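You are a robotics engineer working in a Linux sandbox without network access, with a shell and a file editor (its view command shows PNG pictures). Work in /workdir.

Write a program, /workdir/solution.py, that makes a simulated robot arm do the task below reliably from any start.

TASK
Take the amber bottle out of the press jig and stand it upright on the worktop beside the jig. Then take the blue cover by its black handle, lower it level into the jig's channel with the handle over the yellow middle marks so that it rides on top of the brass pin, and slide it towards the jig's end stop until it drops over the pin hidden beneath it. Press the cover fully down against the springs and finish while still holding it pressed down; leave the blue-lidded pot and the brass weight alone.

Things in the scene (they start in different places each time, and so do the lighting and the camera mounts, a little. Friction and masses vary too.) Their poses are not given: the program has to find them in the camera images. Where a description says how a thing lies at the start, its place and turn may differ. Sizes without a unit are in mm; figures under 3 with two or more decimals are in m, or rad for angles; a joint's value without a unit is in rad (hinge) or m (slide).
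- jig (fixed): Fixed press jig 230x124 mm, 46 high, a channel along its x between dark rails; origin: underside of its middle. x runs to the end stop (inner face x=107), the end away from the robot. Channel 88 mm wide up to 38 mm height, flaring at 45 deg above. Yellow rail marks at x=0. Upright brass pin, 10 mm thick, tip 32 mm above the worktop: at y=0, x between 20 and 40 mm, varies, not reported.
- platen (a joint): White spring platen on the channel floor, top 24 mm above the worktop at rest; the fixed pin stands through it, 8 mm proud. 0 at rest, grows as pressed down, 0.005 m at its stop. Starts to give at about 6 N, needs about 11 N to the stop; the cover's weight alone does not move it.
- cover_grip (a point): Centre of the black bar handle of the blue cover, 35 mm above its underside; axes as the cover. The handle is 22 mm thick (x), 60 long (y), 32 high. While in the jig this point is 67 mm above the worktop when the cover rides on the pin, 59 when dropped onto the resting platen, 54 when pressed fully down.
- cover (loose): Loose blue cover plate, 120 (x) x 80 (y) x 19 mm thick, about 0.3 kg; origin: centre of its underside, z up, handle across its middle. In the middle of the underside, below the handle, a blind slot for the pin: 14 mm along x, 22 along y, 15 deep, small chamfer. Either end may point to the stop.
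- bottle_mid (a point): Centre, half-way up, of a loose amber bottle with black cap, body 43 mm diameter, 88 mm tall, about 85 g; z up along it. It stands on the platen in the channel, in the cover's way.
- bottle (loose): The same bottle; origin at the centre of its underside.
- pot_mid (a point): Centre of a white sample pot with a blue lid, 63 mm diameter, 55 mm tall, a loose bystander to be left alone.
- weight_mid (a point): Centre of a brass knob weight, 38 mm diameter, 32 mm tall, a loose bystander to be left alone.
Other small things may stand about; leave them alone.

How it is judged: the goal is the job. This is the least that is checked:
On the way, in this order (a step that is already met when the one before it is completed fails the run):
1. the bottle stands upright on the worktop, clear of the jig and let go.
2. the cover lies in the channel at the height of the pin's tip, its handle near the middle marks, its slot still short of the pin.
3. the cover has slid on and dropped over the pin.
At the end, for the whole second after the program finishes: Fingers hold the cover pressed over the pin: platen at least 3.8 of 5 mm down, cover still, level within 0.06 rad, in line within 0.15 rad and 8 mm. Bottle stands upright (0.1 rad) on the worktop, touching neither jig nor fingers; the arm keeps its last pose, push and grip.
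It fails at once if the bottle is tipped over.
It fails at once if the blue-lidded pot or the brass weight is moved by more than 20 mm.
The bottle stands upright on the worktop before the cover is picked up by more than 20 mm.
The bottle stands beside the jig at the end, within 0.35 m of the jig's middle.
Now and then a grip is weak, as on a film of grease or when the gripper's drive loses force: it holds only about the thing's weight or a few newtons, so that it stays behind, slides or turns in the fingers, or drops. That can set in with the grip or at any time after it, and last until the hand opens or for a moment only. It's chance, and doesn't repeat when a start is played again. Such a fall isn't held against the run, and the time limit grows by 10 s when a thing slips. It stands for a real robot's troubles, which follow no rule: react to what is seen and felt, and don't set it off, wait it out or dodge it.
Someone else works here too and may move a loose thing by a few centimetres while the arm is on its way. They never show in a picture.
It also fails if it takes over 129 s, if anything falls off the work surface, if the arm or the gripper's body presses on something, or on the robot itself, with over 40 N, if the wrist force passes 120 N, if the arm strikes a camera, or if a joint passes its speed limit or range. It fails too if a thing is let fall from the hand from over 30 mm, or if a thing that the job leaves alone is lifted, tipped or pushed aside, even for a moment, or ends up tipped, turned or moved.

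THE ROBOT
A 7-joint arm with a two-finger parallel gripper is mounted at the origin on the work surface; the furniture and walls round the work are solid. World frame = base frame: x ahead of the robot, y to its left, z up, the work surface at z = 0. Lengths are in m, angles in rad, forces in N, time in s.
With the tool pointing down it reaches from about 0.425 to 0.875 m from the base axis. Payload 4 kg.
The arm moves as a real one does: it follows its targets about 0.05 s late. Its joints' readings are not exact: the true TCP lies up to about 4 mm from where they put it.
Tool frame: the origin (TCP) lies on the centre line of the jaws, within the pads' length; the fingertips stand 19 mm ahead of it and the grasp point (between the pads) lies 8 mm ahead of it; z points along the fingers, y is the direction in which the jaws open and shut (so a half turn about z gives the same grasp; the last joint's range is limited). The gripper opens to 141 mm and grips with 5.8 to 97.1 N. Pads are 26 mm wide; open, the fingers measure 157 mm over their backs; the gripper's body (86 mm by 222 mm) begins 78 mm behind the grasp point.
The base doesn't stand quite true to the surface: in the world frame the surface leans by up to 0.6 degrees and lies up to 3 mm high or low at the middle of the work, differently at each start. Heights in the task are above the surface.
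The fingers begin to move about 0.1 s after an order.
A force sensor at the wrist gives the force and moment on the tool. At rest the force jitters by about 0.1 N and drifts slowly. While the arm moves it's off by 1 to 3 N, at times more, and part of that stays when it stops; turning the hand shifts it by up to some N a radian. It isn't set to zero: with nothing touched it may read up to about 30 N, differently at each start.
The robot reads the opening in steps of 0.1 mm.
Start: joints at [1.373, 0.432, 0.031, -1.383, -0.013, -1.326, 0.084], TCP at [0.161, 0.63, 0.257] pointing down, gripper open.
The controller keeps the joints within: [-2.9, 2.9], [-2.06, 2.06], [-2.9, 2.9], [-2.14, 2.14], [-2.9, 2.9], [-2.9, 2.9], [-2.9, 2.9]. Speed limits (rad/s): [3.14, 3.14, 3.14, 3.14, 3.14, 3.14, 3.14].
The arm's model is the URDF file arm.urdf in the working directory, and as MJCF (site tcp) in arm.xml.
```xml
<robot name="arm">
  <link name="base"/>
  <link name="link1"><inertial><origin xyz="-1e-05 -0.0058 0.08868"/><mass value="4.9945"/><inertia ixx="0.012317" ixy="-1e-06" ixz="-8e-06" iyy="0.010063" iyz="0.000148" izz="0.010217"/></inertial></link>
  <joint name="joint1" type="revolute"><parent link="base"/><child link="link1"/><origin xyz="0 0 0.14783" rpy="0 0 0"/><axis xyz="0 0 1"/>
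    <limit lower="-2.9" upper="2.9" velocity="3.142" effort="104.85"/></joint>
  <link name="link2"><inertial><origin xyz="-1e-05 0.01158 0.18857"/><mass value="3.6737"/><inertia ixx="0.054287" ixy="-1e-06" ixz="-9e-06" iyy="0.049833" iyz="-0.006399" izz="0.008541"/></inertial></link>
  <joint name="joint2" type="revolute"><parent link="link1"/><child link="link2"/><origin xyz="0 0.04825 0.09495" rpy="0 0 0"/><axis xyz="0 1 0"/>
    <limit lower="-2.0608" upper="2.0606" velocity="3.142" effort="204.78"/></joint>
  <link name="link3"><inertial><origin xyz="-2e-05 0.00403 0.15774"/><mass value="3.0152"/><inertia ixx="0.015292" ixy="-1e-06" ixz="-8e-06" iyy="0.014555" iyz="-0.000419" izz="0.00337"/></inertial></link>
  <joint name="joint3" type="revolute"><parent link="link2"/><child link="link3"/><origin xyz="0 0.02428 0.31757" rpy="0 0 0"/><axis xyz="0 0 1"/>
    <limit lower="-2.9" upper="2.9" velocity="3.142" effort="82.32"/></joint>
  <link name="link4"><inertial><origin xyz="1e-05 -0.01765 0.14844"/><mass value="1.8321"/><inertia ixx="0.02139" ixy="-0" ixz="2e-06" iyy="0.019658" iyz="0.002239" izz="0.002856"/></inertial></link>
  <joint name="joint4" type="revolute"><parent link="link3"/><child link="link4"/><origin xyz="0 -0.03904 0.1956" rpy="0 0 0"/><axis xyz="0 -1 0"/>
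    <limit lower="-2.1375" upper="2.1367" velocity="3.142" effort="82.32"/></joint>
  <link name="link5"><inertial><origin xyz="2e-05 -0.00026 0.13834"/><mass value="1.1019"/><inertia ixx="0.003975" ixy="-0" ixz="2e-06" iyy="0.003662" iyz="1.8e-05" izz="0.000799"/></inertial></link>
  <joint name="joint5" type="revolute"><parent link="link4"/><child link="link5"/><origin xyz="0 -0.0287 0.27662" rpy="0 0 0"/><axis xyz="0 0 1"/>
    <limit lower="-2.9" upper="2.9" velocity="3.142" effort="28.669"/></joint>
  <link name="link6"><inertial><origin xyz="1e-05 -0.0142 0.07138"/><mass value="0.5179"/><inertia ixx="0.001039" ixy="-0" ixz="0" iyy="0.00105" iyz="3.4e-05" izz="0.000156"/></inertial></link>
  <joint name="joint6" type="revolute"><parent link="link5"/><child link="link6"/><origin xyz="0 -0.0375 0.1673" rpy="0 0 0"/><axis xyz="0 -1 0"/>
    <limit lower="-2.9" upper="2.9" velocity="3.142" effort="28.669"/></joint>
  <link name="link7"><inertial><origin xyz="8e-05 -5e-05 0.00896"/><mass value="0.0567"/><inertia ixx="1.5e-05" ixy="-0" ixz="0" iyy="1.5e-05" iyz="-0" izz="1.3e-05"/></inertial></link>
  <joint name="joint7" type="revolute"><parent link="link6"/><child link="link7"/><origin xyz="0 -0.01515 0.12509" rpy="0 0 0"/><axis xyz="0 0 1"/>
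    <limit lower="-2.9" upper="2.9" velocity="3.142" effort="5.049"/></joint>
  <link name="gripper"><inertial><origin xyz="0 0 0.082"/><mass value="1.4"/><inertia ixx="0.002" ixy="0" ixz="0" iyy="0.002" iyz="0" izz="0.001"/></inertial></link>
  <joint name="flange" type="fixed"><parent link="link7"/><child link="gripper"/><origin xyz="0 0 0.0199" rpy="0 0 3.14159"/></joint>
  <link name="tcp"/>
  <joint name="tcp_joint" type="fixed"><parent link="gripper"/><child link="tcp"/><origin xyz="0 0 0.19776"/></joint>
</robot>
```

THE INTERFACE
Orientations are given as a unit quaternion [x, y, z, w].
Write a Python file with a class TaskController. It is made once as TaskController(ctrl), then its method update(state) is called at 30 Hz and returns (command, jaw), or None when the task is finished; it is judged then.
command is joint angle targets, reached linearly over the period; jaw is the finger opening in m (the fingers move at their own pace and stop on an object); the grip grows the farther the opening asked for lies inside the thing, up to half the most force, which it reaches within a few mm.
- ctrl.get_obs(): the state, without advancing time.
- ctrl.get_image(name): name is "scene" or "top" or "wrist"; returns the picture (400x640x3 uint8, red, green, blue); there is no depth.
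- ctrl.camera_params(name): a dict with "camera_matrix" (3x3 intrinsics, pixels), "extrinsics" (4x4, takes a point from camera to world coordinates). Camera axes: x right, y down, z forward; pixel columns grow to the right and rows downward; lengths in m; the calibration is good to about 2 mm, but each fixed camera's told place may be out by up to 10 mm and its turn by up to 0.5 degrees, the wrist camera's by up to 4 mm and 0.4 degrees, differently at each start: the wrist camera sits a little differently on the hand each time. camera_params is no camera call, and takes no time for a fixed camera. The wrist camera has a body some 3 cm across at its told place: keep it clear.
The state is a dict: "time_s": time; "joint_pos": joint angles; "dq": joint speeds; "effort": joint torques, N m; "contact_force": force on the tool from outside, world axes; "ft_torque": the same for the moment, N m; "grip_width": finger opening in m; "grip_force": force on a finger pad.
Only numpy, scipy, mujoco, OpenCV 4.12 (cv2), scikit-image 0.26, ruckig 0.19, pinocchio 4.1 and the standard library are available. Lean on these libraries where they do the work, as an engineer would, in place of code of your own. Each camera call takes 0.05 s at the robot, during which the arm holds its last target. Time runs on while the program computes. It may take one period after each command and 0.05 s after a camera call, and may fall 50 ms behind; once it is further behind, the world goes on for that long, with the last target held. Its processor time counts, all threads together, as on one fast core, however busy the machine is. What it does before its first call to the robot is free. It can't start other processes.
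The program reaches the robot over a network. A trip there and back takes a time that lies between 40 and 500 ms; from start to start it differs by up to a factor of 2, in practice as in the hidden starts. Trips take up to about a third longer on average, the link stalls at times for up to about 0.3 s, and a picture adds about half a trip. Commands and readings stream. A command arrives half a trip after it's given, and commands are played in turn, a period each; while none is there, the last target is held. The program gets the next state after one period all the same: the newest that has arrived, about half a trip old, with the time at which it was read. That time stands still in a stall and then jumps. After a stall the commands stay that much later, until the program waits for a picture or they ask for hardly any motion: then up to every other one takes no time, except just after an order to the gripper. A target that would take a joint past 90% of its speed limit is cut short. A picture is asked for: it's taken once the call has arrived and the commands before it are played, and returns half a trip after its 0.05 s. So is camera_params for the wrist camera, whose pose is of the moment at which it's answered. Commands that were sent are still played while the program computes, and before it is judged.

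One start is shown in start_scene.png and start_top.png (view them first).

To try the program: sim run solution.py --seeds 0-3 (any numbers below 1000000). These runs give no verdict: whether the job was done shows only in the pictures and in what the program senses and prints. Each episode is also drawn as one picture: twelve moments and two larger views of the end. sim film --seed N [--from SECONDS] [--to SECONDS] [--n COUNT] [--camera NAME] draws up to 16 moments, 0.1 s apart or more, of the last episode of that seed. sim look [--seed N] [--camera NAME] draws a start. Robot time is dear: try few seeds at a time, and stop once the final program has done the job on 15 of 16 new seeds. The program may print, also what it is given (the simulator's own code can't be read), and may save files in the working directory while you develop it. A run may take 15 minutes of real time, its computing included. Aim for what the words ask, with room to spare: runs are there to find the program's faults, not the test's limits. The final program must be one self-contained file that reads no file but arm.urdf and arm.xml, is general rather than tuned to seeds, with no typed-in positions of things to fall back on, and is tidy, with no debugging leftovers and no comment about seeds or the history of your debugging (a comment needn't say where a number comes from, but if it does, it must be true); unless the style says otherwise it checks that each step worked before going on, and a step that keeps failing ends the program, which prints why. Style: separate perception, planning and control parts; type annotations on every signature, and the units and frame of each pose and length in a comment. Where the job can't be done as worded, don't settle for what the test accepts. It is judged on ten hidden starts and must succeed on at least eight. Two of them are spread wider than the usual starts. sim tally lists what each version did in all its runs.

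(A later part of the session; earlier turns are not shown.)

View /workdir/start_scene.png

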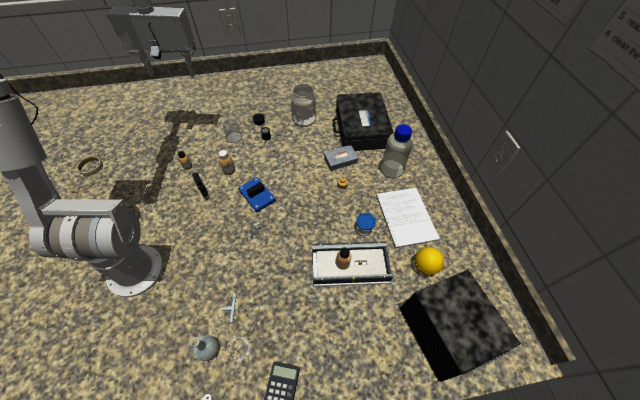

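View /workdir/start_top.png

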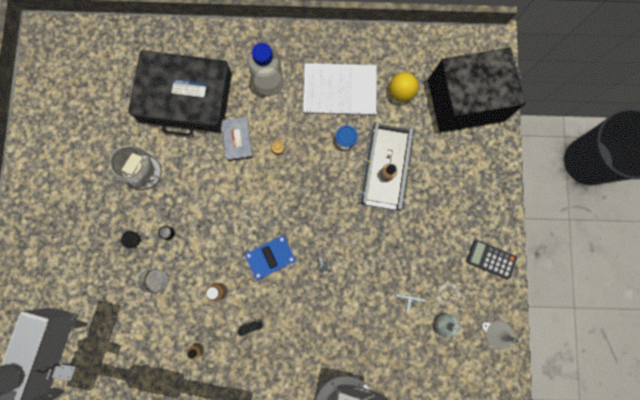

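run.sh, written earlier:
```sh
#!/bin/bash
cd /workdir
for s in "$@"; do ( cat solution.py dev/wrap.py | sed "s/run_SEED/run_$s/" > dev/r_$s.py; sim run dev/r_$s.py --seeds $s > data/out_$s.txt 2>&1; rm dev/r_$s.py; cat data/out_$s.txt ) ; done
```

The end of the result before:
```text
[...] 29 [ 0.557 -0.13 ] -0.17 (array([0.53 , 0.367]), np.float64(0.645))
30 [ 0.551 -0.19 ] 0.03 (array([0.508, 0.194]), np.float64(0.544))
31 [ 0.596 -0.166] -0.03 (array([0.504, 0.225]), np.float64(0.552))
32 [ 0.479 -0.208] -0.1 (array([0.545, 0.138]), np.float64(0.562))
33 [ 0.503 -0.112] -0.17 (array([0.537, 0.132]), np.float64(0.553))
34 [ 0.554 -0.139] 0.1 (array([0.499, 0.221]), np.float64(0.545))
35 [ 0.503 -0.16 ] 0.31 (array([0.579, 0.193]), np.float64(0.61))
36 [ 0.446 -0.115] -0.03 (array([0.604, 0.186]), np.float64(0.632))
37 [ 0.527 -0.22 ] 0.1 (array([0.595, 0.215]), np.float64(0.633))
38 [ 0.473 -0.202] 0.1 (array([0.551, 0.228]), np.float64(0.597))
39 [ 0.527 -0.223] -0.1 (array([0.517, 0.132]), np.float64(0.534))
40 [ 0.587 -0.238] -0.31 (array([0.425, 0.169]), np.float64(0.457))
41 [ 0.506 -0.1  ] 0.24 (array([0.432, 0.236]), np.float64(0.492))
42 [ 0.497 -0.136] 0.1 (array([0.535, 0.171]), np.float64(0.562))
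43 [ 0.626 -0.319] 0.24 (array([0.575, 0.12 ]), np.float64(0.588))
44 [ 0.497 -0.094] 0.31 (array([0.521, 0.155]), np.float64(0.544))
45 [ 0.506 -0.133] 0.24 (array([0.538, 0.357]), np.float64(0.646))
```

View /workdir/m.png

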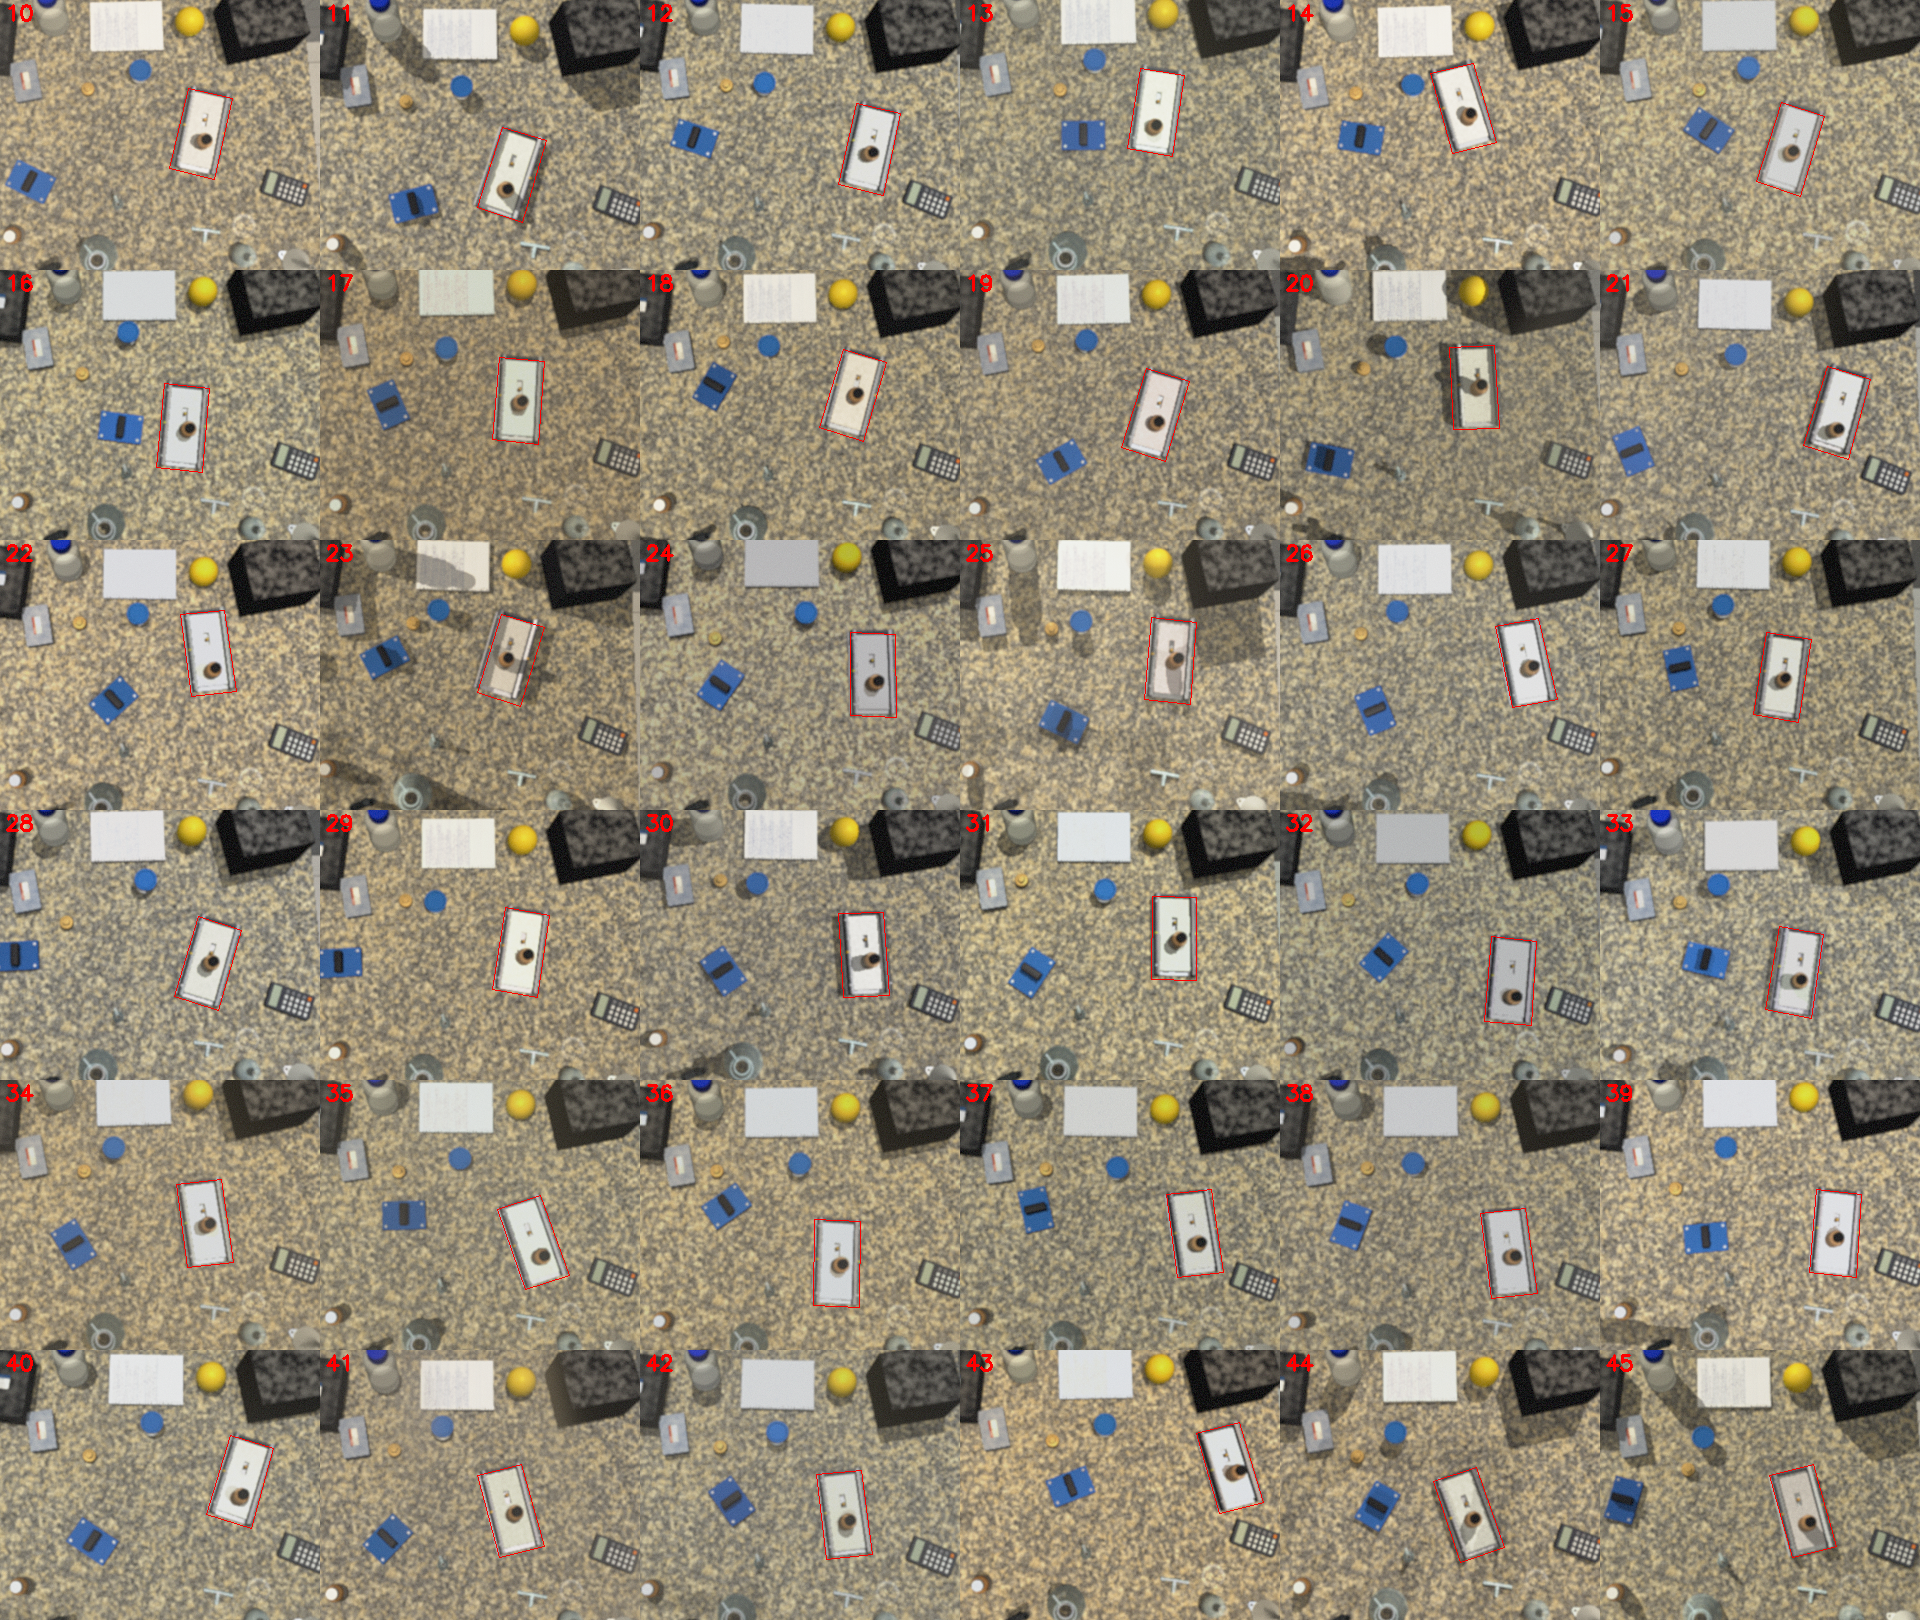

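```bash
cd /workdir; cat > dev/edit1.py <<'EOF'
s=open('solution.py').read()
def rep(a,b):
    global s
    assert s.count(a)==1,a
    s=s.replace(a,b)
def span(a,b,new):
    global s
    i=s.index(a);j=s.index(b,i);s=s[:i]+new+s[j:]
rep("HANDLE_WIDTH = 0.022\n","HANDLE_WIDTH = 0.022\nHANDLE_LENGTH = 0.060\nHANDLE_TOP = 0.051\n")
rep('''def cylinder(''','''def box(half: Array | Sequence[float], bottom: float, top: float) -> Array:
    """Corners of a box about the z axis with half sizes along x and y, m."""
    return np.array([[x * half[0], y * half[1], z]
                     for x in (-1, 1) for y in (-1, 1) for z in (bottom, top)])


def over_jig(jig: Frame, points: Array, margin: float = 0.0) -> Array:
    """Whether world points (..., 3) lie over the jig's footprint grown by a margin, m."""
    return (np.abs(local(jig, points)[..., :2]) < JIG_HALF + margin).all(axis=-1)


def cylinder(''')
rep("    pin_x: float  # m, jig frame","    pin_x: Optional[float]  # m, jig frame; None if the pin was hidden")
span("def find_bottle(","def spot_cover(",'''def find_bottle(view: View, jig: Frame, near: Array, radius: float) -> Optional[Array]:
    """Underside centre (m, world) of the bottle if it stands within a radius of a place."""
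    span = np.arange(-radius, radius, 0.002)
    places = grid(near[0] + span, near[1] + span, jig[2, 3]).reshape(-1, 3)
    places[over_jig(jig, places), 2] += PLATEN_TOP
    to_camera = (view.pose[:3, 3] - places) * [1, 1, 0]
    to_camera /= np.linalg.norm(to_camera, axis=1, keepdims=True)
    shoulders = places + 0.8 * BOTTLE_RADIUS * to_camera + [0, 0, SHOULDER_HEIGHT]
    caps = places + [0, 0, (CAP_BOTTOM + BOTTLE_HEIGHT) / 2]
    amber = view.sample(cv2.GaussianBlur(view.amberness, (0, 0), 3), shoulders)
    light = view.sample(cv2.GaussianBlur(view.grey, (0, 0), 8), caps)
    likely = (amber > np.median(view.amberness) + 0.03) & np.isfinite(light)
    if not likely.any():
        return None
    return measure_bottle(view, places[likely][light[likely].argmin()], 0.6)


def measure_bottle(view: View, guess: Array, least_support: float) -> Optional[Array]:
    """Underside centre (m, world) of the upright bottle near a guess, from its cap's outline."""
    cap = cylinder(CAP_RADIUS, CAP_BOTTOM, BOTTLE_HEIGHT)
    pose, support = fit_edges(view, -np.log(view.grey + 10), lambda at: outline(view, at, cap),
                              frame(*guess), (0.02, 0.02, 0, 0, 0, 0), (10, 5, 3), 0.04)
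    return pose[:3, 3] if support > least_support else None


''')
span("def measure_cover(","def map_clutter(",'''def measure_cover(view: View, guess: Frame, spread: Sequence[float],
                  far_edge: bool = True) -> tuple[Frame, float]:
    """Frame of the cover near a guess and its support, as in fit_edges.

    far_edge is whether the edge low in the picture shows; close up the gripper hides it.
    """
    plate = box(COVER_HALF, 0.0, COVER_THICKNESS)

    def rim(pose: Frame) -> tuple[Array, Array]:
        points, normals = outline(view, pose, plate)
        shown = far_edge | (normals[:, 1] < 0.7)
        return points[shown], normals[shown]

    return fit_edges(view, view.blue - view.red, rim, guess, spread, (14, 7, 3, 2), 3.0)


def find_cover(view: View, jig: Frame) -> Optional[Frame]:
    """Frame of the cover in a wrist picture: flat on the worktop, or leaning on the jig."""
    rough = spot_cover(view, jig[2, 3])
    if rough is None:
        rough = spot_cover(view, jig[2, 3] + RAIL_TOP)
    if rough is None:
        return None
    bar = grid(np.linspace(-0.4, 0.4, 5) * HANDLE_WIDTH,
               np.linspace(-0.45, 0.45, 15) * HANDLE_LENGTH, 0.0)
    handle = np.array([bar + [0, 0, z] for z in (COVER_THICKNESS, HANDLE_TOP)])
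    black = 0.7 * np.percentile(view.blue[view.blueness > BLUE], 20)

    def merit(fit: tuple[Frame, float]) -> float:
        return fit[1] * np.mean(view.sample(view.blue, transform(fit[0], handle)) < black)

    fits = [measure_cover(view, rough, (0.02, 0.02, 0.01, 0, 0, 0.2))]
    if merit(fits[0]) < 0.7 and over_jig(jig, rough[:3, 3], 0.08):
        centre = view.locate(view.project(rough[None, :3, 3]), jig[2, 3] + PIN_TOP)[0]
        for lean in ((0, 0), (0.35, 0), (-0.35, 0), (0, 0.3), (0, -0.3)):
            guess = nudged(frame(*centre, heading(rough)), np.r_[0.0, 0, 0, lean, 0])
            fits.append(measure_cover(view, guess, (0.03, 0.03, 0.03, 0.3, 0.3, 0.3)))
    best = max(fits, key=merit)
    return best[0] if merit(best) > 0.4 else None


def find_cover_in_hand(view: View, expected: Frame) -> Optional[Frame]:
    """Frame of the cover if it is between the fingers, about where it is expected."""
    pose, support = measure_cover(view, expected, (0.01, 0.01, 0.01, 0.1, 0.02, 0.1), False)
    return pose if support > 0.5 else None


''')
rep("(0, 0), 1) > 0.13","(0, 0), 1) > BLUE")
rep("WRIST_CLEAR_ROWS = 305","BLUE = 0.11  # least blueness of the cover and of the pot's lid\nWRIST_CLEAR_ROWS = 305")
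rep('''max_size=16)
''','''max_size=16)


def map_bystanders(view: View) -> Array:
    """Which cells of the worktop map a wrist picture shows as blue or brass."""
    blue = cv2.GaussianBlur(plan_view(view, view.blueness, 0.03), (0, 0), 2)
    brass = cv2.GaussianBlur(plan_view(view, view.yellowness, 0.02), (0, 0), 3)
    return (blue > BLUE) | (brass > np.median(view.yellowness) + 0.08)
''')
span("def choose_stand(","    reachable =",'''def choose_stand(jig: Frame, bottle: Array, cover: Frame, clutter: Array) -> Array:
    """Place for the bottle (m, world): beside the jig, in the clear, off the cover's way."""
    cells = grid(MAP_X, MAP_Y, jig[2, 3])[clutter]
    cells = cells[~over_jig(jig, cells, 0.025)]
    places = grid(np.arange(-0.12, 0.11, 0.02), [-0.16, -0.13, 0.13, 0.16, 0.19], 0.0)
    way = jig[:2, 3] - cover[:2, 3]

    def cost(place: Array) -> float:
        gaps = np.abs((cells - place) @ jig[:3, :2])  # along and across the jaws
        at_fingers = np.exp(-((gaps / [0.06, 0.04]) ** 2).sum(axis=1)).sum()
        under_body = (gaps < GRIPPER_HALF + 0.03).all(axis=1).sum()
        offset = place[:2] - cover[:2, 3]
        off_way = np.linalg.norm(offset - np.clip(offset @ way / (way @ way), 0, 1) * way)
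        carry = np.linalg.norm(place - bottle)
        return at_fingers + 0.1 * under_body + 60 * max(0.0, 0.14 - off_way) + 20 * carry

''')
rep("GRASP_POINT = 0.008  # m ahead of the TCP\n","GRASP_POINT = 0.008  # m ahead of the TCP\nGRIPPER_HALF = np.array([0.111, 0.043])  # m, the body along and across the jaws\n")
span("JAW_OPEN =","    def sense(",'''JAW_OPEN = 0.141  # m
SQUEEZE = 0.008  # m by which the opening asked for lies inside a gripped thing
FIRM_GRIP = 32.0  # N; a sound grip gives about 48


class Arm:
    """The robot behind its slow link: motions as generators, and what it senses."""

    def __init__(self, ctrl: Any) -> None:
        self.kinematics = Kinematics()
        self.ctrl = ctrl
        self.forces: deque[Array] = deque(maxlen=6)  # N, world axes
        self.grips: deque[float] = deque(maxlen=3)  # N
        self.places: deque[Array] = deque(maxlen=6)  # TCP, m, world
        self.force_zero = np.zeros(3)
        self.delay = 0.6  # s from an order to news of its effect
        self.state: dict[str, Any] = {"time_s": -np.inf}
        wrist = ctrl.camera_params("wrist")
        self.sense(ctrl.get_obs())
        self.intrinsics = np.array(wrist["camera_matrix"])
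        self.camera = np.linalg.inv(self.tool) @ wrist["extrinsics"]  # in the tool frame
        self.picture_times: list[float] = []  # s
        self.joints = np.array(self.state["joint_pos"])  # commanded
        self.hand = np.r_[self.tool[:3, 3], heading(self.tool)]  # commanded
        self.jaw = JAW_OPEN

''')
rep('''            self.places.append(''','''            self.grips.append(state["grip_force"])
            self.places.append(''')
span("    def holds(","    def look(",'''    def holds(self, width: float) -> bool:
        """Whether the fingers rest on something of that width, m."""
        return abs(self.state["grip_width"] - width) < 0.004

    def holds_firmly(self, width: float) -> bool:
        return self.holds(width) and max(self.grips) > FIRM_GRIP

    def bumped(self) -> bool:
        return bool(self.force[2] > 10.0)

    def picture(self, name: str) -> Array:
        """Take a picture; the time this takes also tells how slow the link is."""
        asked = self.ctrl.get_obs()["time_s"]
        image = self.ctrl.get_image(name)
        self.sense(self.ctrl.get_obs())
        self.picture_times.append(self.time - asked)
        self.delay = float(np.clip(np.median(self.picture_times), 0.35, 0.9))
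        return image

    def fixed_view(self, name: str) -> View:
        camera = self.ctrl.camera_params(name)
        return View(self.picture(name), np.array(camera["camera_matrix"]),
                    np.array(camera["extrinsics"]))

''')
rep('''            image = self.ctrl.get_image("wrist")
            self.sense(self.ctrl.get_obs())
''','''            image = self.picture("wrist")
''')
span("    def move(self","    def set_jaw(",'''    def move(self, goal: Hand, speed: float = 0.25, round_base: bool = False,
             stop: Optional[Callable[[], bool]] = None) -> Generator[None, None, bool]:
        """Move to a Hand at a peak speed, m/s; False if stop() broke the motion off."""
        path = plan_path(self.kinematics, self.joints, self.hand, goal, speed, round_base)
        for hand, joints in path:
            stride = hand - self.hand
            self.hand, self.joints = hand, joints
            yield
            if stop and stop():
                while np.abs(stride).max() > 0.0005:
                    stride *= 0.7
                    self.aim(self.hand + stride)
                    yield
                return False
        return True

    def descend(self, goal: Hand) -> Steps:
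        """Move down to a Hand through space that should be free."""
        self.tare()
        if (yield from self.move(goal, 0.09, stop=self.bumped)):
            yield from self.settle(0.004, self.bumped)
        if self.bumped() or self.hand[2] > goal[2] + 0.001:
            raise StepFailed("the fingers met something on the way down")

    def feel_down(self, expected: float, beyond: float, force: float,
                  stop: Optional[Callable[[], bool]] = None) -> Generator[None, None, bool]:
        """Sink until a force (N) is met; False if it never is, or if stop() says so.

        Contact is expected with the TCP at world height `expected`, m, and sought for
        `beyond` (m) below that. The pace bounds the travel before news of contact arrives.
        """
        patience = round((self.delay + 0.3) / PERIOD)
        while patience and not (stop and stop()):
            if self.force[2] > force:
                self.aim(at_height(self.hand, min(self.tool[2, 3], self.hand[2] + 0.008)))
                return True
            overrun = 0.007 if self.hand[2] > expected + 0.003 else 0.002
            self.aim(at_height(self.hand, max(expected - beyond,
                                              self.hand[2] - overrun * PERIOD / self.delay)))
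            patience -= int(self.hand[2] <= expected - beyond)
            yield
        return False

''')
rep("    def settle(self, tolerance: float = 0.0008) -> Steps:","    def settle(self, tolerance: float, stop: Optional[Callable[[], bool]] = None) -> Steps:")
rep('''            if (np.linalg.norm(self.tool[:3, 3] - self.hand[:3]) < tolerance
                    and abs(wrap(heading(self.tool) - self.hand[3])) < 0.01
                    and np.ptp(self.places, axis=0).max() < 0.0003):
''','''            there = (np.linalg.norm(self.tool[:3, 3] - self.hand[:3]) < tolerance
                     and abs(wrap(heading(self.tool) - self.hand[3])) < 0.01
                     and np.ptp(self.places, axis=0).max() < 0.0003)
            if there or (stop and stop()):
''')
span("SURVEY_HEIGHT =","class TaskController",'''TRIES = 4
TRAVEL_HEIGHT = 0.22  # m, TCP over the worktop: clear of the taller things standing about
SURVEY_HEIGHT = 0.155  # m, TCP over the worktop: the fingers clear the bottle in the jig
CARRY_HEIGHT = 0.145  # m, TCP over the worktop: the cover clears the bottle on the worktop
BOTTLE_GRIP = BOTTLE_HEIGHT / 2 - GRASP_POINT  # m, TCP over the bottle's underside
BOTTLE_WIDTH = 0.042  # m, opening with the bottle gripped
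COVER_GRIP = COVER_THICKNESS + FINGERTIP  # m, TCP over the cover's underside, tips on the plate
TOUCH_FORCE = 3.0  # N
PRESS_FORCE = 18.0  # N, well over the springs' 11
PRESSED_DEPTH = PIN_TOP - PLATEN_TOP + PLATEN_TRAVEL  # m below riding on the pin


class Job:
    """The steps of the task, each checked before the next, and their recovery."""

    jig: Jig
    clutter: Array  # taken cells of the worktop map
    bottle: Array  # underside centre, m, world, as last known
    cover: Frame  # in the world, as last known

    def __init__(self, arm: Arm) -> None:
        self.arm = arm

    @property
    def worktop(self) -> float:
        """World height of the worktop at the jig, m."""
        return self.jig.pose[2, 3]

    def report(self, news: str) -> None:
        print(f"{self.arm.time:5.1f} s: {news}")

    def run(self) -> Steps:
        rough = yield from self.persist("looking round", self.look_round)
        yield from self.persist("measuring the jig", lambda: self.survey_jig(rough))
        yield from self.persist("clearing the bottle", self.clear_bottle)
        yield from self.persist("fitting the cover", self.fit_cover)

    def persist(self, name: str, step: Callable[[], Steps]) -> Steps:
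        """Run a step, again if it fails, and give up if it keeps failing."""
        for _ in range(TRIES):
            try:
                return (yield from step())
            except StepFailed as failure:
                self.report(f"{name} failed: {failure}")
        raise StepFailed(f"{name} failed {TRIES} times")

    def rise(self, height: float) -> Steps:
        """Move straight up to a height over the worktop, m, if below it."""
        if self.arm.hand[2] < self.worktop + height - 0.008:
            yield from self.arm.move(at_height(self.arm.hand, self.worktop + height))

    def grip(self, width: float) -> Steps:
        """Close on a supported thing of that width, m, anew if the grip comes out weak."""
        for _ in range(TRIES):
            yield from self.arm.set_jaw(width - SQUEEZE)
            if self.arm.holds_firmly(width):
                return
            missed = not self.arm.holds(width)
            yield from self.arm.set_jaw(width + (0.04 if missed else 0.012))
            if missed:
                raise StepFailed("the fingers closed on the wrong width")
            self.report("the grip was weak, gripping again")
        raise StepFailed("the grip stays weak")

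    # ---- Finding things ----

    def look_round(self) -> Generator[None, None, Frame]:
        """Map the worktop with the fixed cameras; returns the rough jig frame."""
        yield
        top, side = self.arm.fixed_view("top"), self.arm.fixed_view("scene")
        covers = [pose for view in (top, side) if (pose := spot_cover(view, 0.0)) is not None]
        if not covers:
            raise StepFailed("the cover is not to be seen")
        self.cover = covers[0]
        self.clutter = map_clutter(top, side)
        return spot_jig(top)

    def survey_jig(self, rough: Frame) -> Steps:
        """Measure the jig from two sides.

        The wrist camera's mounting error turns with the hand, so it drops out of the mean
        of the two results, and half their difference corrects the camera from here on.
        """
        arm = self.arm
        bearing = np.arctan2(rough[1, 3], rough[0, 3])
        middle = np.clip(heading(rough), bearing - 0.9, bearing + 0.9)
        poses, pins = [], []
        for yaw in (middle + np.pi / 2, middle - np.pi / 2):
            above = np.r_[rough[:2, 3], SURVEY_HEIGHT, yaw]
            if np.linalg.norm(above[:2] - arm.hand[:2]) > 0.05:
                yield from arm.move(at_height(above, TRAVEL_HEIGHT), 0.6, round_base=True)
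            yield from arm.move(above)
            view = yield from arm.look()
            poses.append(measure_jig(view, rough))
            pins.append(measure_pin(view, poses[-1]))
            self.clutter |= map_bystanders(view)
        first, second = (pose[:3, 3] for pose in poses)
        if np.linalg.norm(first - second) > 0.025:
            raise StepFailed("the two views of the jig disagree")
        arm.camera[:3, 3] += arm.tool[:3, :3].T @ ((first - second) / 2 * [1, 1, 0])
        pins = [x for x in pins if x is not None]
        self.jig = Jig(frame(*(first + second) / 2, np.mean([heading(pose) for pose in poses])),
                       float(np.mean(pins)) if pins else None)
        self.bottle = self.jig.pose[:3, 3]

    # ---- The bottle ----

    def clear_bottle(self) -> Steps:
        yield from self.see_bottle()
        if not self.bottle_is_clear():
            stand = choose_stand(self.jig.pose, self.bottle, self.cover, self.clutter)
            yield from self.pick_bottle()
            yield from self.arm.move(np.r_[stand[:2], self.arm.hand[2:]])
            yield from self.set_bottle_down(self.worktop)
            yield from self.see_bottle()
            if not self.bottle_is_clear():
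                raise StepFailed("the bottle is still at the jig")
        self.report("the bottle stands beside the jig")

    def bottle_is_clear(self) -> bool:
        return not over_jig(self.jig.pose, self.bottle, BOTTLE_RADIUS + 0.012)

    def see_bottle(self) -> Steps:
        """Find the standing bottle from above: from here, else from where it last stood."""
        arm = self.arm
        yield from self.rise(SURVEY_HEIGHT)
        for place in (arm.hand[:2], self.bottle[:2]):
            if np.linalg.norm(place - arm.hand[:2]) > 0.001:
                yield from arm.move(np.r_[place, arm.hand[2:]])
            bottle = find_bottle((yield from arm.look()), self.jig.pose, place, 0.12)
            if bottle is not None:
                self.bottle = bottle
                return
        raise StepFailed("the bottle is not to be seen standing upright")

    def pick_bottle(self) -> Steps:
        """Grip the bottle round its middle and lift it just above the rails."""
        arm = self.arm
        upright = frame(*self.bottle, heading(self.jig.pose))
        grasp = hand_over(upright, BOTTLE_GRIP, arm.hand[3])
        arm.jaw = JAW_OPEN
        yield from arm.move(at_height(grasp, arm.hand[2]))
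        yield from self.see_bottle()
        if np.linalg.norm(self.bottle[:2] - grasp[:2]) > 0.006:
            raise StepFailed("the bottle has been moved")
        grasp[:2] = self.bottle[:2]
        yield from arm.descend(grasp)
        if not (yield from self.bottle_between_fingers()):
            raise StepFailed("the bottle is not between the fingers")
        yield from self.grip(BOTTLE_WIDTH)
        yield from arm.move(at_height(grasp, self.worktop + RAIL_TOP + 0.012 + BOTTLE_GRIP), 0.1)
        if not ((yield from self.bottle_between_fingers()) and arm.holds_firmly(BOTTLE_WIDTH)):
            yield from self.set_bottle_down(self.bottle[2])
            raise StepFailed("the bottle slipped in the fingers")

    def bottle_between_fingers(self) -> Generator[None, None, bool]:
        view = yield from self.arm.look()
        expected = transform(self.arm.tool, [0, 0, BOTTLE_GRIP])
        bottle = measure_bottle(view, expected, 0.2)
        return bottle is not None and bool(np.linalg.norm(bottle - expected) < 0.006)

    def set_bottle_down(self, floor: float) -> Steps:
        """Lower the bottle on to a floor at that world height, m, and let go."""
        arm = self.arm

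        def gone() -> bool:
            return arm.state["grip_width"] < arm.jaw + 0.0005

        yield from arm.settle(0.005)
        arm.tare()
        if not gone():
            yield from arm.move(at_height(arm.hand, floor + BOTTLE_GRIP + 0.022), 0.1)
            yield from arm.settle(0.004, arm.bumped)
            if not arm.bumped():
                arm.tare()
            landed = yield from arm.feel_down(floor + BOTTLE_GRIP, 0.008, TOUCH_FORCE, gone)
            if not landed:
                self.report("the bottle was not felt to land")
        yield from arm.set_jaw(BOTTLE_WIDTH + 0.035)

    # ---- The cover ----

    def fit_cover(self) -> Steps:
        arm = self.arm
        if arm.holds(HANDLE_WIDTH):
            yield from self.set_cover_down()
        yield from self.pick_cover()
        yield from self.carry_cover()
        riding = yield from self.lower_on_to_pin()
        yield from self.slide_over_pin(riding)
        yield from self.press(riding)

    def cover_lost(self) -> bool:
        return self.arm.state["grip_width"] < HANDLE_WIDTH - 0.004

    def see_cover(self) -> Steps:
        """Find the cover and end up over its handle, following it if it has been moved."""
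        arm = self.arm
        for _ in range(TRIES):
            above = at_height(hand_over(self.cover, 0, arm.hand[3]), self.worktop + CARRY_HEIGHT)
            yield from arm.move(above, 0.45, round_base=True)
            cover = find_cover((yield from arm.look()), self.jig.pose)
            if cover is None:
                yield from self.search_cover()
                continue
            self.cover = cover
            if np.linalg.norm(cover[:2, 3] - above[:2]) < 0.025:
                return
        raise StepFailed("the cover is not to be seen lying handle up")

    def search_cover(self) -> Steps:
        """Look for the cover over a wider area."""
        arm = self.arm
        yield from self.rise(0.30)
        for view in ((yield from arm.look()), arm.fixed_view("scene"), arm.fixed_view("top")):
            cover = spot_cover(view, self.worktop)
            if cover is not None:
                self.cover = cover
                return

    def cover_between_fingers(self, drop: float) -> Generator[None, None, Optional[Frame]]:
        """The cover's frame in the world, if its underside is about `drop` (m) under the TCP."""
        view = yield from self.arm.look()
        expected = frame(*transform(self.arm.tool, [0, 0, drop]),
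                         heading(self.arm.tool) + np.pi / 2)
        return find_cover_in_hand(view, expected)

    def pick_cover(self) -> Steps:
        """Grip the handle with the fingertips down on the plate, which keeps it level."""
        arm = self.arm
        hover = COVER_GRIP + 0.007
        arm.jaw = 0.104  # the fingers stay within the plate's outline
        yield from self.rise(CARRY_HEIGHT)
        yield from self.see_cover()
        grasp = hand_over(self.cover @ frame(0, 0, hover), 0, arm.hand[3])
        yield from arm.move(at_height(grasp, self.cover[2, 3] + HANDLE_TOP + FINGERTIP + 0.02))
        cover = find_cover((yield from arm.look()), self.jig.pose)
        if cover is not None and np.linalg.norm(cover[:2, 3] - self.cover[:2, 3]) > 0.008:
            self.cover = cover
            raise StepFailed("the cover has been moved")
        leaning = self.cover[2, 2] < np.cos(0.05)
        if leaning or over_jig(self.jig.pose, grasp[:3]):
            yield from arm.set_jaw(HANDLE_WIDTH + 0.025)
            grasp[2] += 0.012
        yield from arm.descend(grasp)
        if not leaning:
            cover = yield from self.cover_between_fingers(grasp[2] - self.cover[2, 3])
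            if cover is None or np.linalg.norm(cover[:2, 3] - grasp[:2]) > 0.006:
                raise StepFailed("the handle is not between the fingers")
        arm.tare()
        arm.jaw = HANDLE_WIDTH + 0.014
        if not (yield from arm.feel_down(self.cover[2, 3] + COVER_GRIP, 0.01, TOUCH_FORCE)):
            raise StepFailed("the fingertips did not meet the cover")
        arm.aim(at_height(arm.hand, arm.hand[2] + 0.001))
        yield from self.grip(HANDLE_WIDTH)

    def set_cover_down(self) -> Steps:
        """Put the cover down on whatever is under it, to take a fresh grip."""
        arm = self.arm
        floor = self.worktop + (PIN_TOP if over_jig(self.jig.pose, arm.hand[:3]) else 0.0)
        if arm.hand[2] > floor + COVER_GRIP + 0.015:
            yield from arm.move(at_height(arm.hand, floor + COVER_GRIP + 0.035), 0.12,
                                stop=self.cover_lost)
            yield from arm.settle(0.004)
            arm.tare()
            yield from arm.feel_down(floor + COVER_GRIP, 0.008, TOUCH_FORCE, self.cover_lost)
        yield from arm.set_jaw(HANDLE_WIDTH + 0.03)

    def carry_cover(self) -> Steps:
        """Bring the cover over the middle marks and line it up with the channel."""
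        arm, jig = self.arm, self.jig.pose
        above = hand_over(jig, CARRY_HEIGHT, arm.hand[3])
        yield from arm.move(at_height(arm.hand, above[2]))
        yield from arm.wait(arm.delay / 2)
        if not arm.holds_firmly(HANDLE_WIDTH):
            raise StepFailed("the cover slipped as it was lifted")
        if (yield from arm.move(above, 0.3, round_base=True, stop=self.cover_lost)):
            yield from arm.settle(0.006, self.cover_lost)
        if not self.cover_lost():
            yield from arm.move(at_height(above, self.worktop + RAIL_TOP + 0.012 + COVER_GRIP), 0.1)
        cover = None if self.cover_lost() else (yield from self.cover_between_fingers(COVER_GRIP))
        self.cover = frame(*arm.tool[:2, 3], self.worktop, heading(arm.tool) + np.pi / 2)
        if (cover is None or not arm.holds_firmly(HANDLE_WIDTH) or cover[2, 2] < np.cos(0.05)
                or arm.tool[2, 3] - cover[2, 3] > COVER_GRIP + 0.009):
            raise StepFailed("the cover slipped on the way")
        offset = local(jig, cover[:3, 3])[1] - local(jig, arm.tool[:3, 3])[1]
        yield from arm.move(np.r_[transform(jig, [0, -offset, 0])[:2], arm.hand[2:]])

    def lower_on_to_pin(self) -> Generator[None, None, float]:
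        """Lower the cover until it rides on the pin; returns the TCP's world height, m."""
        arm = self.arm
        expected = self.worktop + PIN_TOP + COVER_GRIP
        arm.tare()
        landed = yield from arm.feel_down(expected, 0.012, TOUCH_FORCE + 1, self.cover_lost)
        if not landed or abs(arm.hand[2] - expected) > 0.007:
            raise StepFailed("the cover did not come to rest at the height of the pin")
        yield from arm.wait(arm.delay)
        self.report("the cover rides on the pin")
        return arm.hand[2]

    def slide_over_pin(self, riding: float) -> Steps:
        """Slide towards the end stop, bearing lightly on the pin, until the cover drops."""
        arm, jig = self.arm, self.jig
        if jig.pin_x is None:
            stops = np.linspace(*PIN_X_RANGE, 7)
        else:
            stops = jig.pin_x + np.array([0, 0.003, -0.003, 0.006, -0.006])
        for x in stops:
            goal = np.r_[transform(jig.pose, [x, local(jig.pose, arm.hand[:3])[1], 0])[:2],
                         riding, arm.hand[3]]
            yield from arm.move(goal, 0.025)
            yield from arm.wait(arm.delay)
            if self.cover_lost() or np.linalg.norm(arm.force[:2]) > 25.0:
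                raise StepFailed("the cover did not slide freely")
            platen = riding - (PIN_TOP - PLATEN_TOP)
            yield from arm.feel_down(platen, 0.003, TOUCH_FORCE + 1)
            if arm.tool[2, 3] < platen + 0.003:
                self.report("the cover has dropped over the pin")
                return
        raise StepFailed("the cover did not drop over the pin")

    def press(self, riding: float) -> Steps:
        """Press the platen on to its stop and make sure that it stays there."""
        arm = self.arm
        bottom = riding - PRESSED_DEPTH
        for _ in range(TRIES):
            if not arm.holds_firmly(HANDLE_WIDTH):
                self.report("the grip has weakened, gripping again")
                yield from arm.set_jaw(HANDLE_WIDTH + 0.012)
                yield from self.grip(HANDLE_WIDTH)
            yield from arm.feel_down(bottom, 0.012, PRESS_FORCE)
            yield from arm.wait(arm.delay + 0.7)
            depth = riding - arm.tool[2, 3]
            if (arm.force[2] > PRESS_FORCE - 2 and depth > PRESSED_DEPTH - 0.001
                    and arm.holds_firmly(HANDLE_WIDTH)):
                self.report(f"holding the cover {1000 * depth:.1f} mm below the pin's tip"
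                            f" with {arm.force[2]:.0f} N")
                return
        raise StepFailed("the cover does not stay down on the platen's stop")


''')
open('solution.py','w').write(s)
EOF
python3 dev/edit1.py; cat >> dev/wrap.py <<'E'
_fe=fit_edges
def fit_edges(view,ch,model,guess,*a):
    import sys
    p,s=_fe(view,ch,model,guess,*a);f=sys._getframe(1)
    t=_A[0].tool
    print('      ',round(_A[0].time,1),f.f_code.co_name,f.f_back.f_code.co_name,'sup %.2f'%s,'z %.1f'%(p[2,3]*1e3),'tool',(local(t,p[:3,3])*1e3).round(1),'tilt',p[2,:2].round(3))
    return p,s
_A=[]
_ai=Arm.__init__
def _i(s,c): _ai(s,c); _A.append(s)
Arm.__init__=_i
_fd=Arm.feel_down
def feel_down(s,e,*a):
    r=yield from _fd(s,e,*a); print('      ',round(s.time,1),'feel',r,'dz %.1f'%((s.tool[2,3]-e)*1e3),s.force.round(1),'delay %.2f'%s.delay); return r
Arm.feel_down=feel_down
E
dev/run.sh 43 23 11
```

```text
seed 43: ran (57.55 s, 0.54 s of it while the program computed)
  peaks (forces smoothed over 0.04 s; joint_speed as a share of its limit): {'wrist_N': 18.61, 'joint_speed': 0.6}
  printed:
           6.4 measure_jig survey_jig sup 0.95 z 8.9 tool [  3.5   8.  145.8] tilt [0. 0.]
           6.4 measure_pin survey_jig sup 1.00 z 8.9 tool [  4.6  38.8 145.8] tilt [0. 0.]
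           10.6 measure_jig survey_jig sup 0.97 z 8.0 tool [  5.4  -5.2 146.9] tilt [0. 0.]
           10.6 measure_pin survey_jig sup 1.00 z 8.0 tool [  7.1 -36.1 146.9] tilt [0. 0.]
           12.2 measure_bottle find_bottle sup 0.94 z 32.4 tool [  1.4  19.  131.2] tilt [0. 0.]
           14.4 measure_bottle find_bottle sup 0.92 z 32.4 tool [ -0.8   1.1 131.4] tilt [0. 0.]
           17.2 measure_bottle bottle_between_fingers sup 0.57 z 32.5 tool [ 0.7 -0.1 36. ] tilt [0. 0.]
     19.5 s: the grip was weak, gripping again
           22.0 measure_bottle bottle_between_fingers sup 0.60 z 66.2 tool [ 0.8  0.  36. ] tilt [0. 0.]
           28.2 feel True dz -1.5 [-0.3  0.2  3.8] delay 0.47
           30.8 measure_bottle find_bottle sup 1.00 z 8.4 tool [  0.7   0.2 155. ] tilt [0. 0.]
     30.8 s: the bottle stands beside the jig
           33.9 measure_cover find_cover sup 0.95 z 1.9 tool [  0.7   0.1 151.6] tilt [0. 0.]
           35.5 measure_cover find_cover sup 0.94 z 2.5 tool [-0.1 -0.6 89. ] tilt [0. 0.]
           37.2 measure_cover find_cover_in_hand sup 0.76 z 2.7 tool [-0.3 -0.3 44. ] tilt [-0.001 -0.011]
           38.0 feel True dz 3.0 [ 0.7 -1.7  3.1] delay 0.47
           45.0 measure_cover find_cover_in_hand sup 0.91 z 64.1 tool [-1.5  0.  40.3] tilt [-0.006 -0.008]
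           48.3 feel True dz -1.2 [-0.3  0.4  4.1] delay 0.47
     48.7 s: the cover rides on the pin
           53.0 feel True dz 0.3 [-0.6  0.2  4.2] delay 0.47
     53.0 s: the cover has dropped over the pin
           54.8 feel True dz -0.1 [-2.1  0.5 18.2] delay 0.47
     56.0 s: holding the cover 13.1 mm below the pin's tip with 20 N
seed 43 drawn, picture: /workdir/pics/film_5_43.png
1 run
seed 23: ran (64.13 s, 0.38 s of it while the program computed)
  peaks (forces smoothed over 0.04 s; joint_speed as a share of its limit): {'wrist_N': 19.16, 'joint_speed': 0.6}; upsets: ['cover was moved 27 mm at 3.2 s']
  printed:
           6.1 measure_jig survey_jig sup 0.96 z 11.9 tool [ 24.6  11.  143. ] tilt [0. 0.]
           6.1 measure_pin survey_jig sup 1.00 z 11.9 tool [ 24.6  42.6 143. ] tilt [0. 0.]
           10.5 measure_jig survey_jig sup 0.93 z 11.7 tool [-24.9  -6.7 143.2] tilt [0. 0.]
           10.5 measure_pin survey_jig sup 1.00 z 11.7 tool [-22.5 -38.7 143.2] tilt [0. 0.]
           12.2 measure_bottle find_bottle sup 1.00 z 35.8 tool [-26.8  17.7 131.4] tilt [0. 0.]
           14.1 measure_bottle find_bottle sup 0.94 z 35.8 tool [ -1.6   1.8 131.3] tilt [0. 0.]
           17.0 measure_bottle bottle_between_fingers sup 0.52 z 35.8 tool [ 1.3 -0.2 36. ] tilt [0. 0.]
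     19.2 s: the grip was weak, gripping again
           22.0 measure_bottle bottle_between_fingers sup 0.52 z 69.7 tool [ 1.3 -0.1 36. ] tilt [0. 0.]
           28.1 feel True dz -0.2 [-0.1  0.4  3.6] delay 0.55
           30.9 measure_bottle find_bottle sup 1.00 z 11.8 tool [ -0.4   0.2 155. ] tilt [0. 0.]
     30.9 s: the bottle stands beside the jig
           34.7 measure_cover find_cover sup 1.00 z 4.7 tool [ 28.7 -17.1 152.1] tilt [0. 0.]
           36.9 measure_cover find_cover sup 0.95 z 4.9 tool [ -0.3  -1.9 151.6] tilt [0. 0.]
           38.7 measure_cover find_cover sup 0.94 z 5.3 tool [ 0.5 -0.3 89.5] tilt [0. 0.]
           40.7 measure_cover find_cover_in_hand sup 0.78 z 5.7 tool [ 0.5 -0.3 44.2] tilt [-0.003 -0.004]
           42.3 feel True dz 0.4 [-0.5  0.3  3. ] delay 0.56
           49.2 measure_cover find_cover_in_hand sup 0.96 z 70.0 tool [ 0.4 -0.3 37.7] tilt [-0.001 -0.008]
           54.0 feel True dz -4.7 [-0.8  0.1  4.7] delay 0.56
     54.5 s: the cover rides on the pin
           59.2 feel True dz 0.6 [-0.7  0.1  4.4] delay 0.56
     59.2 s: the cover has dropped over the pin
           61.2 feel True dz 0.1 [-2.4  0.9 18. ] delay 0.56
     62.5 s: holding the cover 12.9 mm below the pin's tip with 19 N
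seed 23 drawn, picture: /workdir/pics/film_6_23.png
1 run
seed 11: ran (49.62 s, 0.28 s of it while the program computed)
  peaks (forces smoothed over 0.04 s; joint_speed as a share of its limit): {'wrist_N': 25.93, 'joint_speed': 0.6}
  printed:
           5.4 measure_jig survey_jig sup 0.94 z -0.1 tool [ 13.6  18.9 155. ] tilt [0. 0.]
           5.4 measure_pin survey_jig sup 1.00 z -0.1 tool [ 14.3  41.2 155. ] tilt [0. 0.]
           9.1 measure_jig survey_jig sup 0.93 z -0.1 tool [-18.  -12.9 155. ] tilt [0. 0.]
           9.1 measure_pin survey_jig sup 0.97 z -0.1 tool [-16.3 -35.3 155. ] tilt [0. 0.]
           9.7 measure_bottle find_bottle sup 0.94 z 23.9 tool [-13.3  37.3 131.1] tilt [0. 0.]
           11.5 measure_bottle find_bottle sup 0.92 z 23.9 tool [ -0.2   2.3 131.2] tilt [0. 0.]
           14.2 measure_bottle bottle_between_fingers sup 0.48 z 23.9 tool [ 1.1 -0.6 36. ] tilt [0. 0.]
           17.4 measure_bottle bottle_between_fingers sup 0.48 z 57.5 tool [ 1.1 -0.4 36. ] tilt [0. 0.]
           22.2 feel True dz 1.2 [-0.2  0.6  4.2] delay 0.44
           24.7 measure_bottle find_bottle sup 1.00 z -0.1 tool [ -0.9   0.7 155. ] tilt [0. 0.]
     24.7 s: the bottle stands beside the jig
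           28.3 measure_cover find_cover sup 1.00 z -6.7 tool [ 11.7  -1.7 151.5] tilt [0. 0.]
           30.1 measure_cover find_cover sup 0.94 z -6.3 tool [ 0.3 -0.7 89.2] tilt [0. 0.]
           31.9 measure_cover find_cover_in_hand sup 0.75 z -6.2 tool [-0.2 -1.1 44.5] tilt [-0.004 -0.007]
           32.4 feel True dz 4.6 [ 0.2 -0.9  3. ] delay 0.44
           38.9 measure_cover find_cover_in_hand sup 0.94 z 53.2 tool [-1.8 -0.3 42.6] tilt [-0.013 -0.001]
           41.5 feel True dz 0.5 [-0.3  0.2  4.4] delay 0.44
     42.0 s: the cover rides on the pin
           45.4 feel True dz 0.4 [-0.7  0.1  4.4] delay 0.44
     45.4 s: the cover has dropped over the pin
           46.9 feel True dz -0.0 [-2.4  0.7 18.2] delay 0.44
     48.0 s: holding the cover 13.0 mm below the pin's tip with 19 N
seed 11 drawn, picture: /workdir/pics/film_7_11.png
1 run
```

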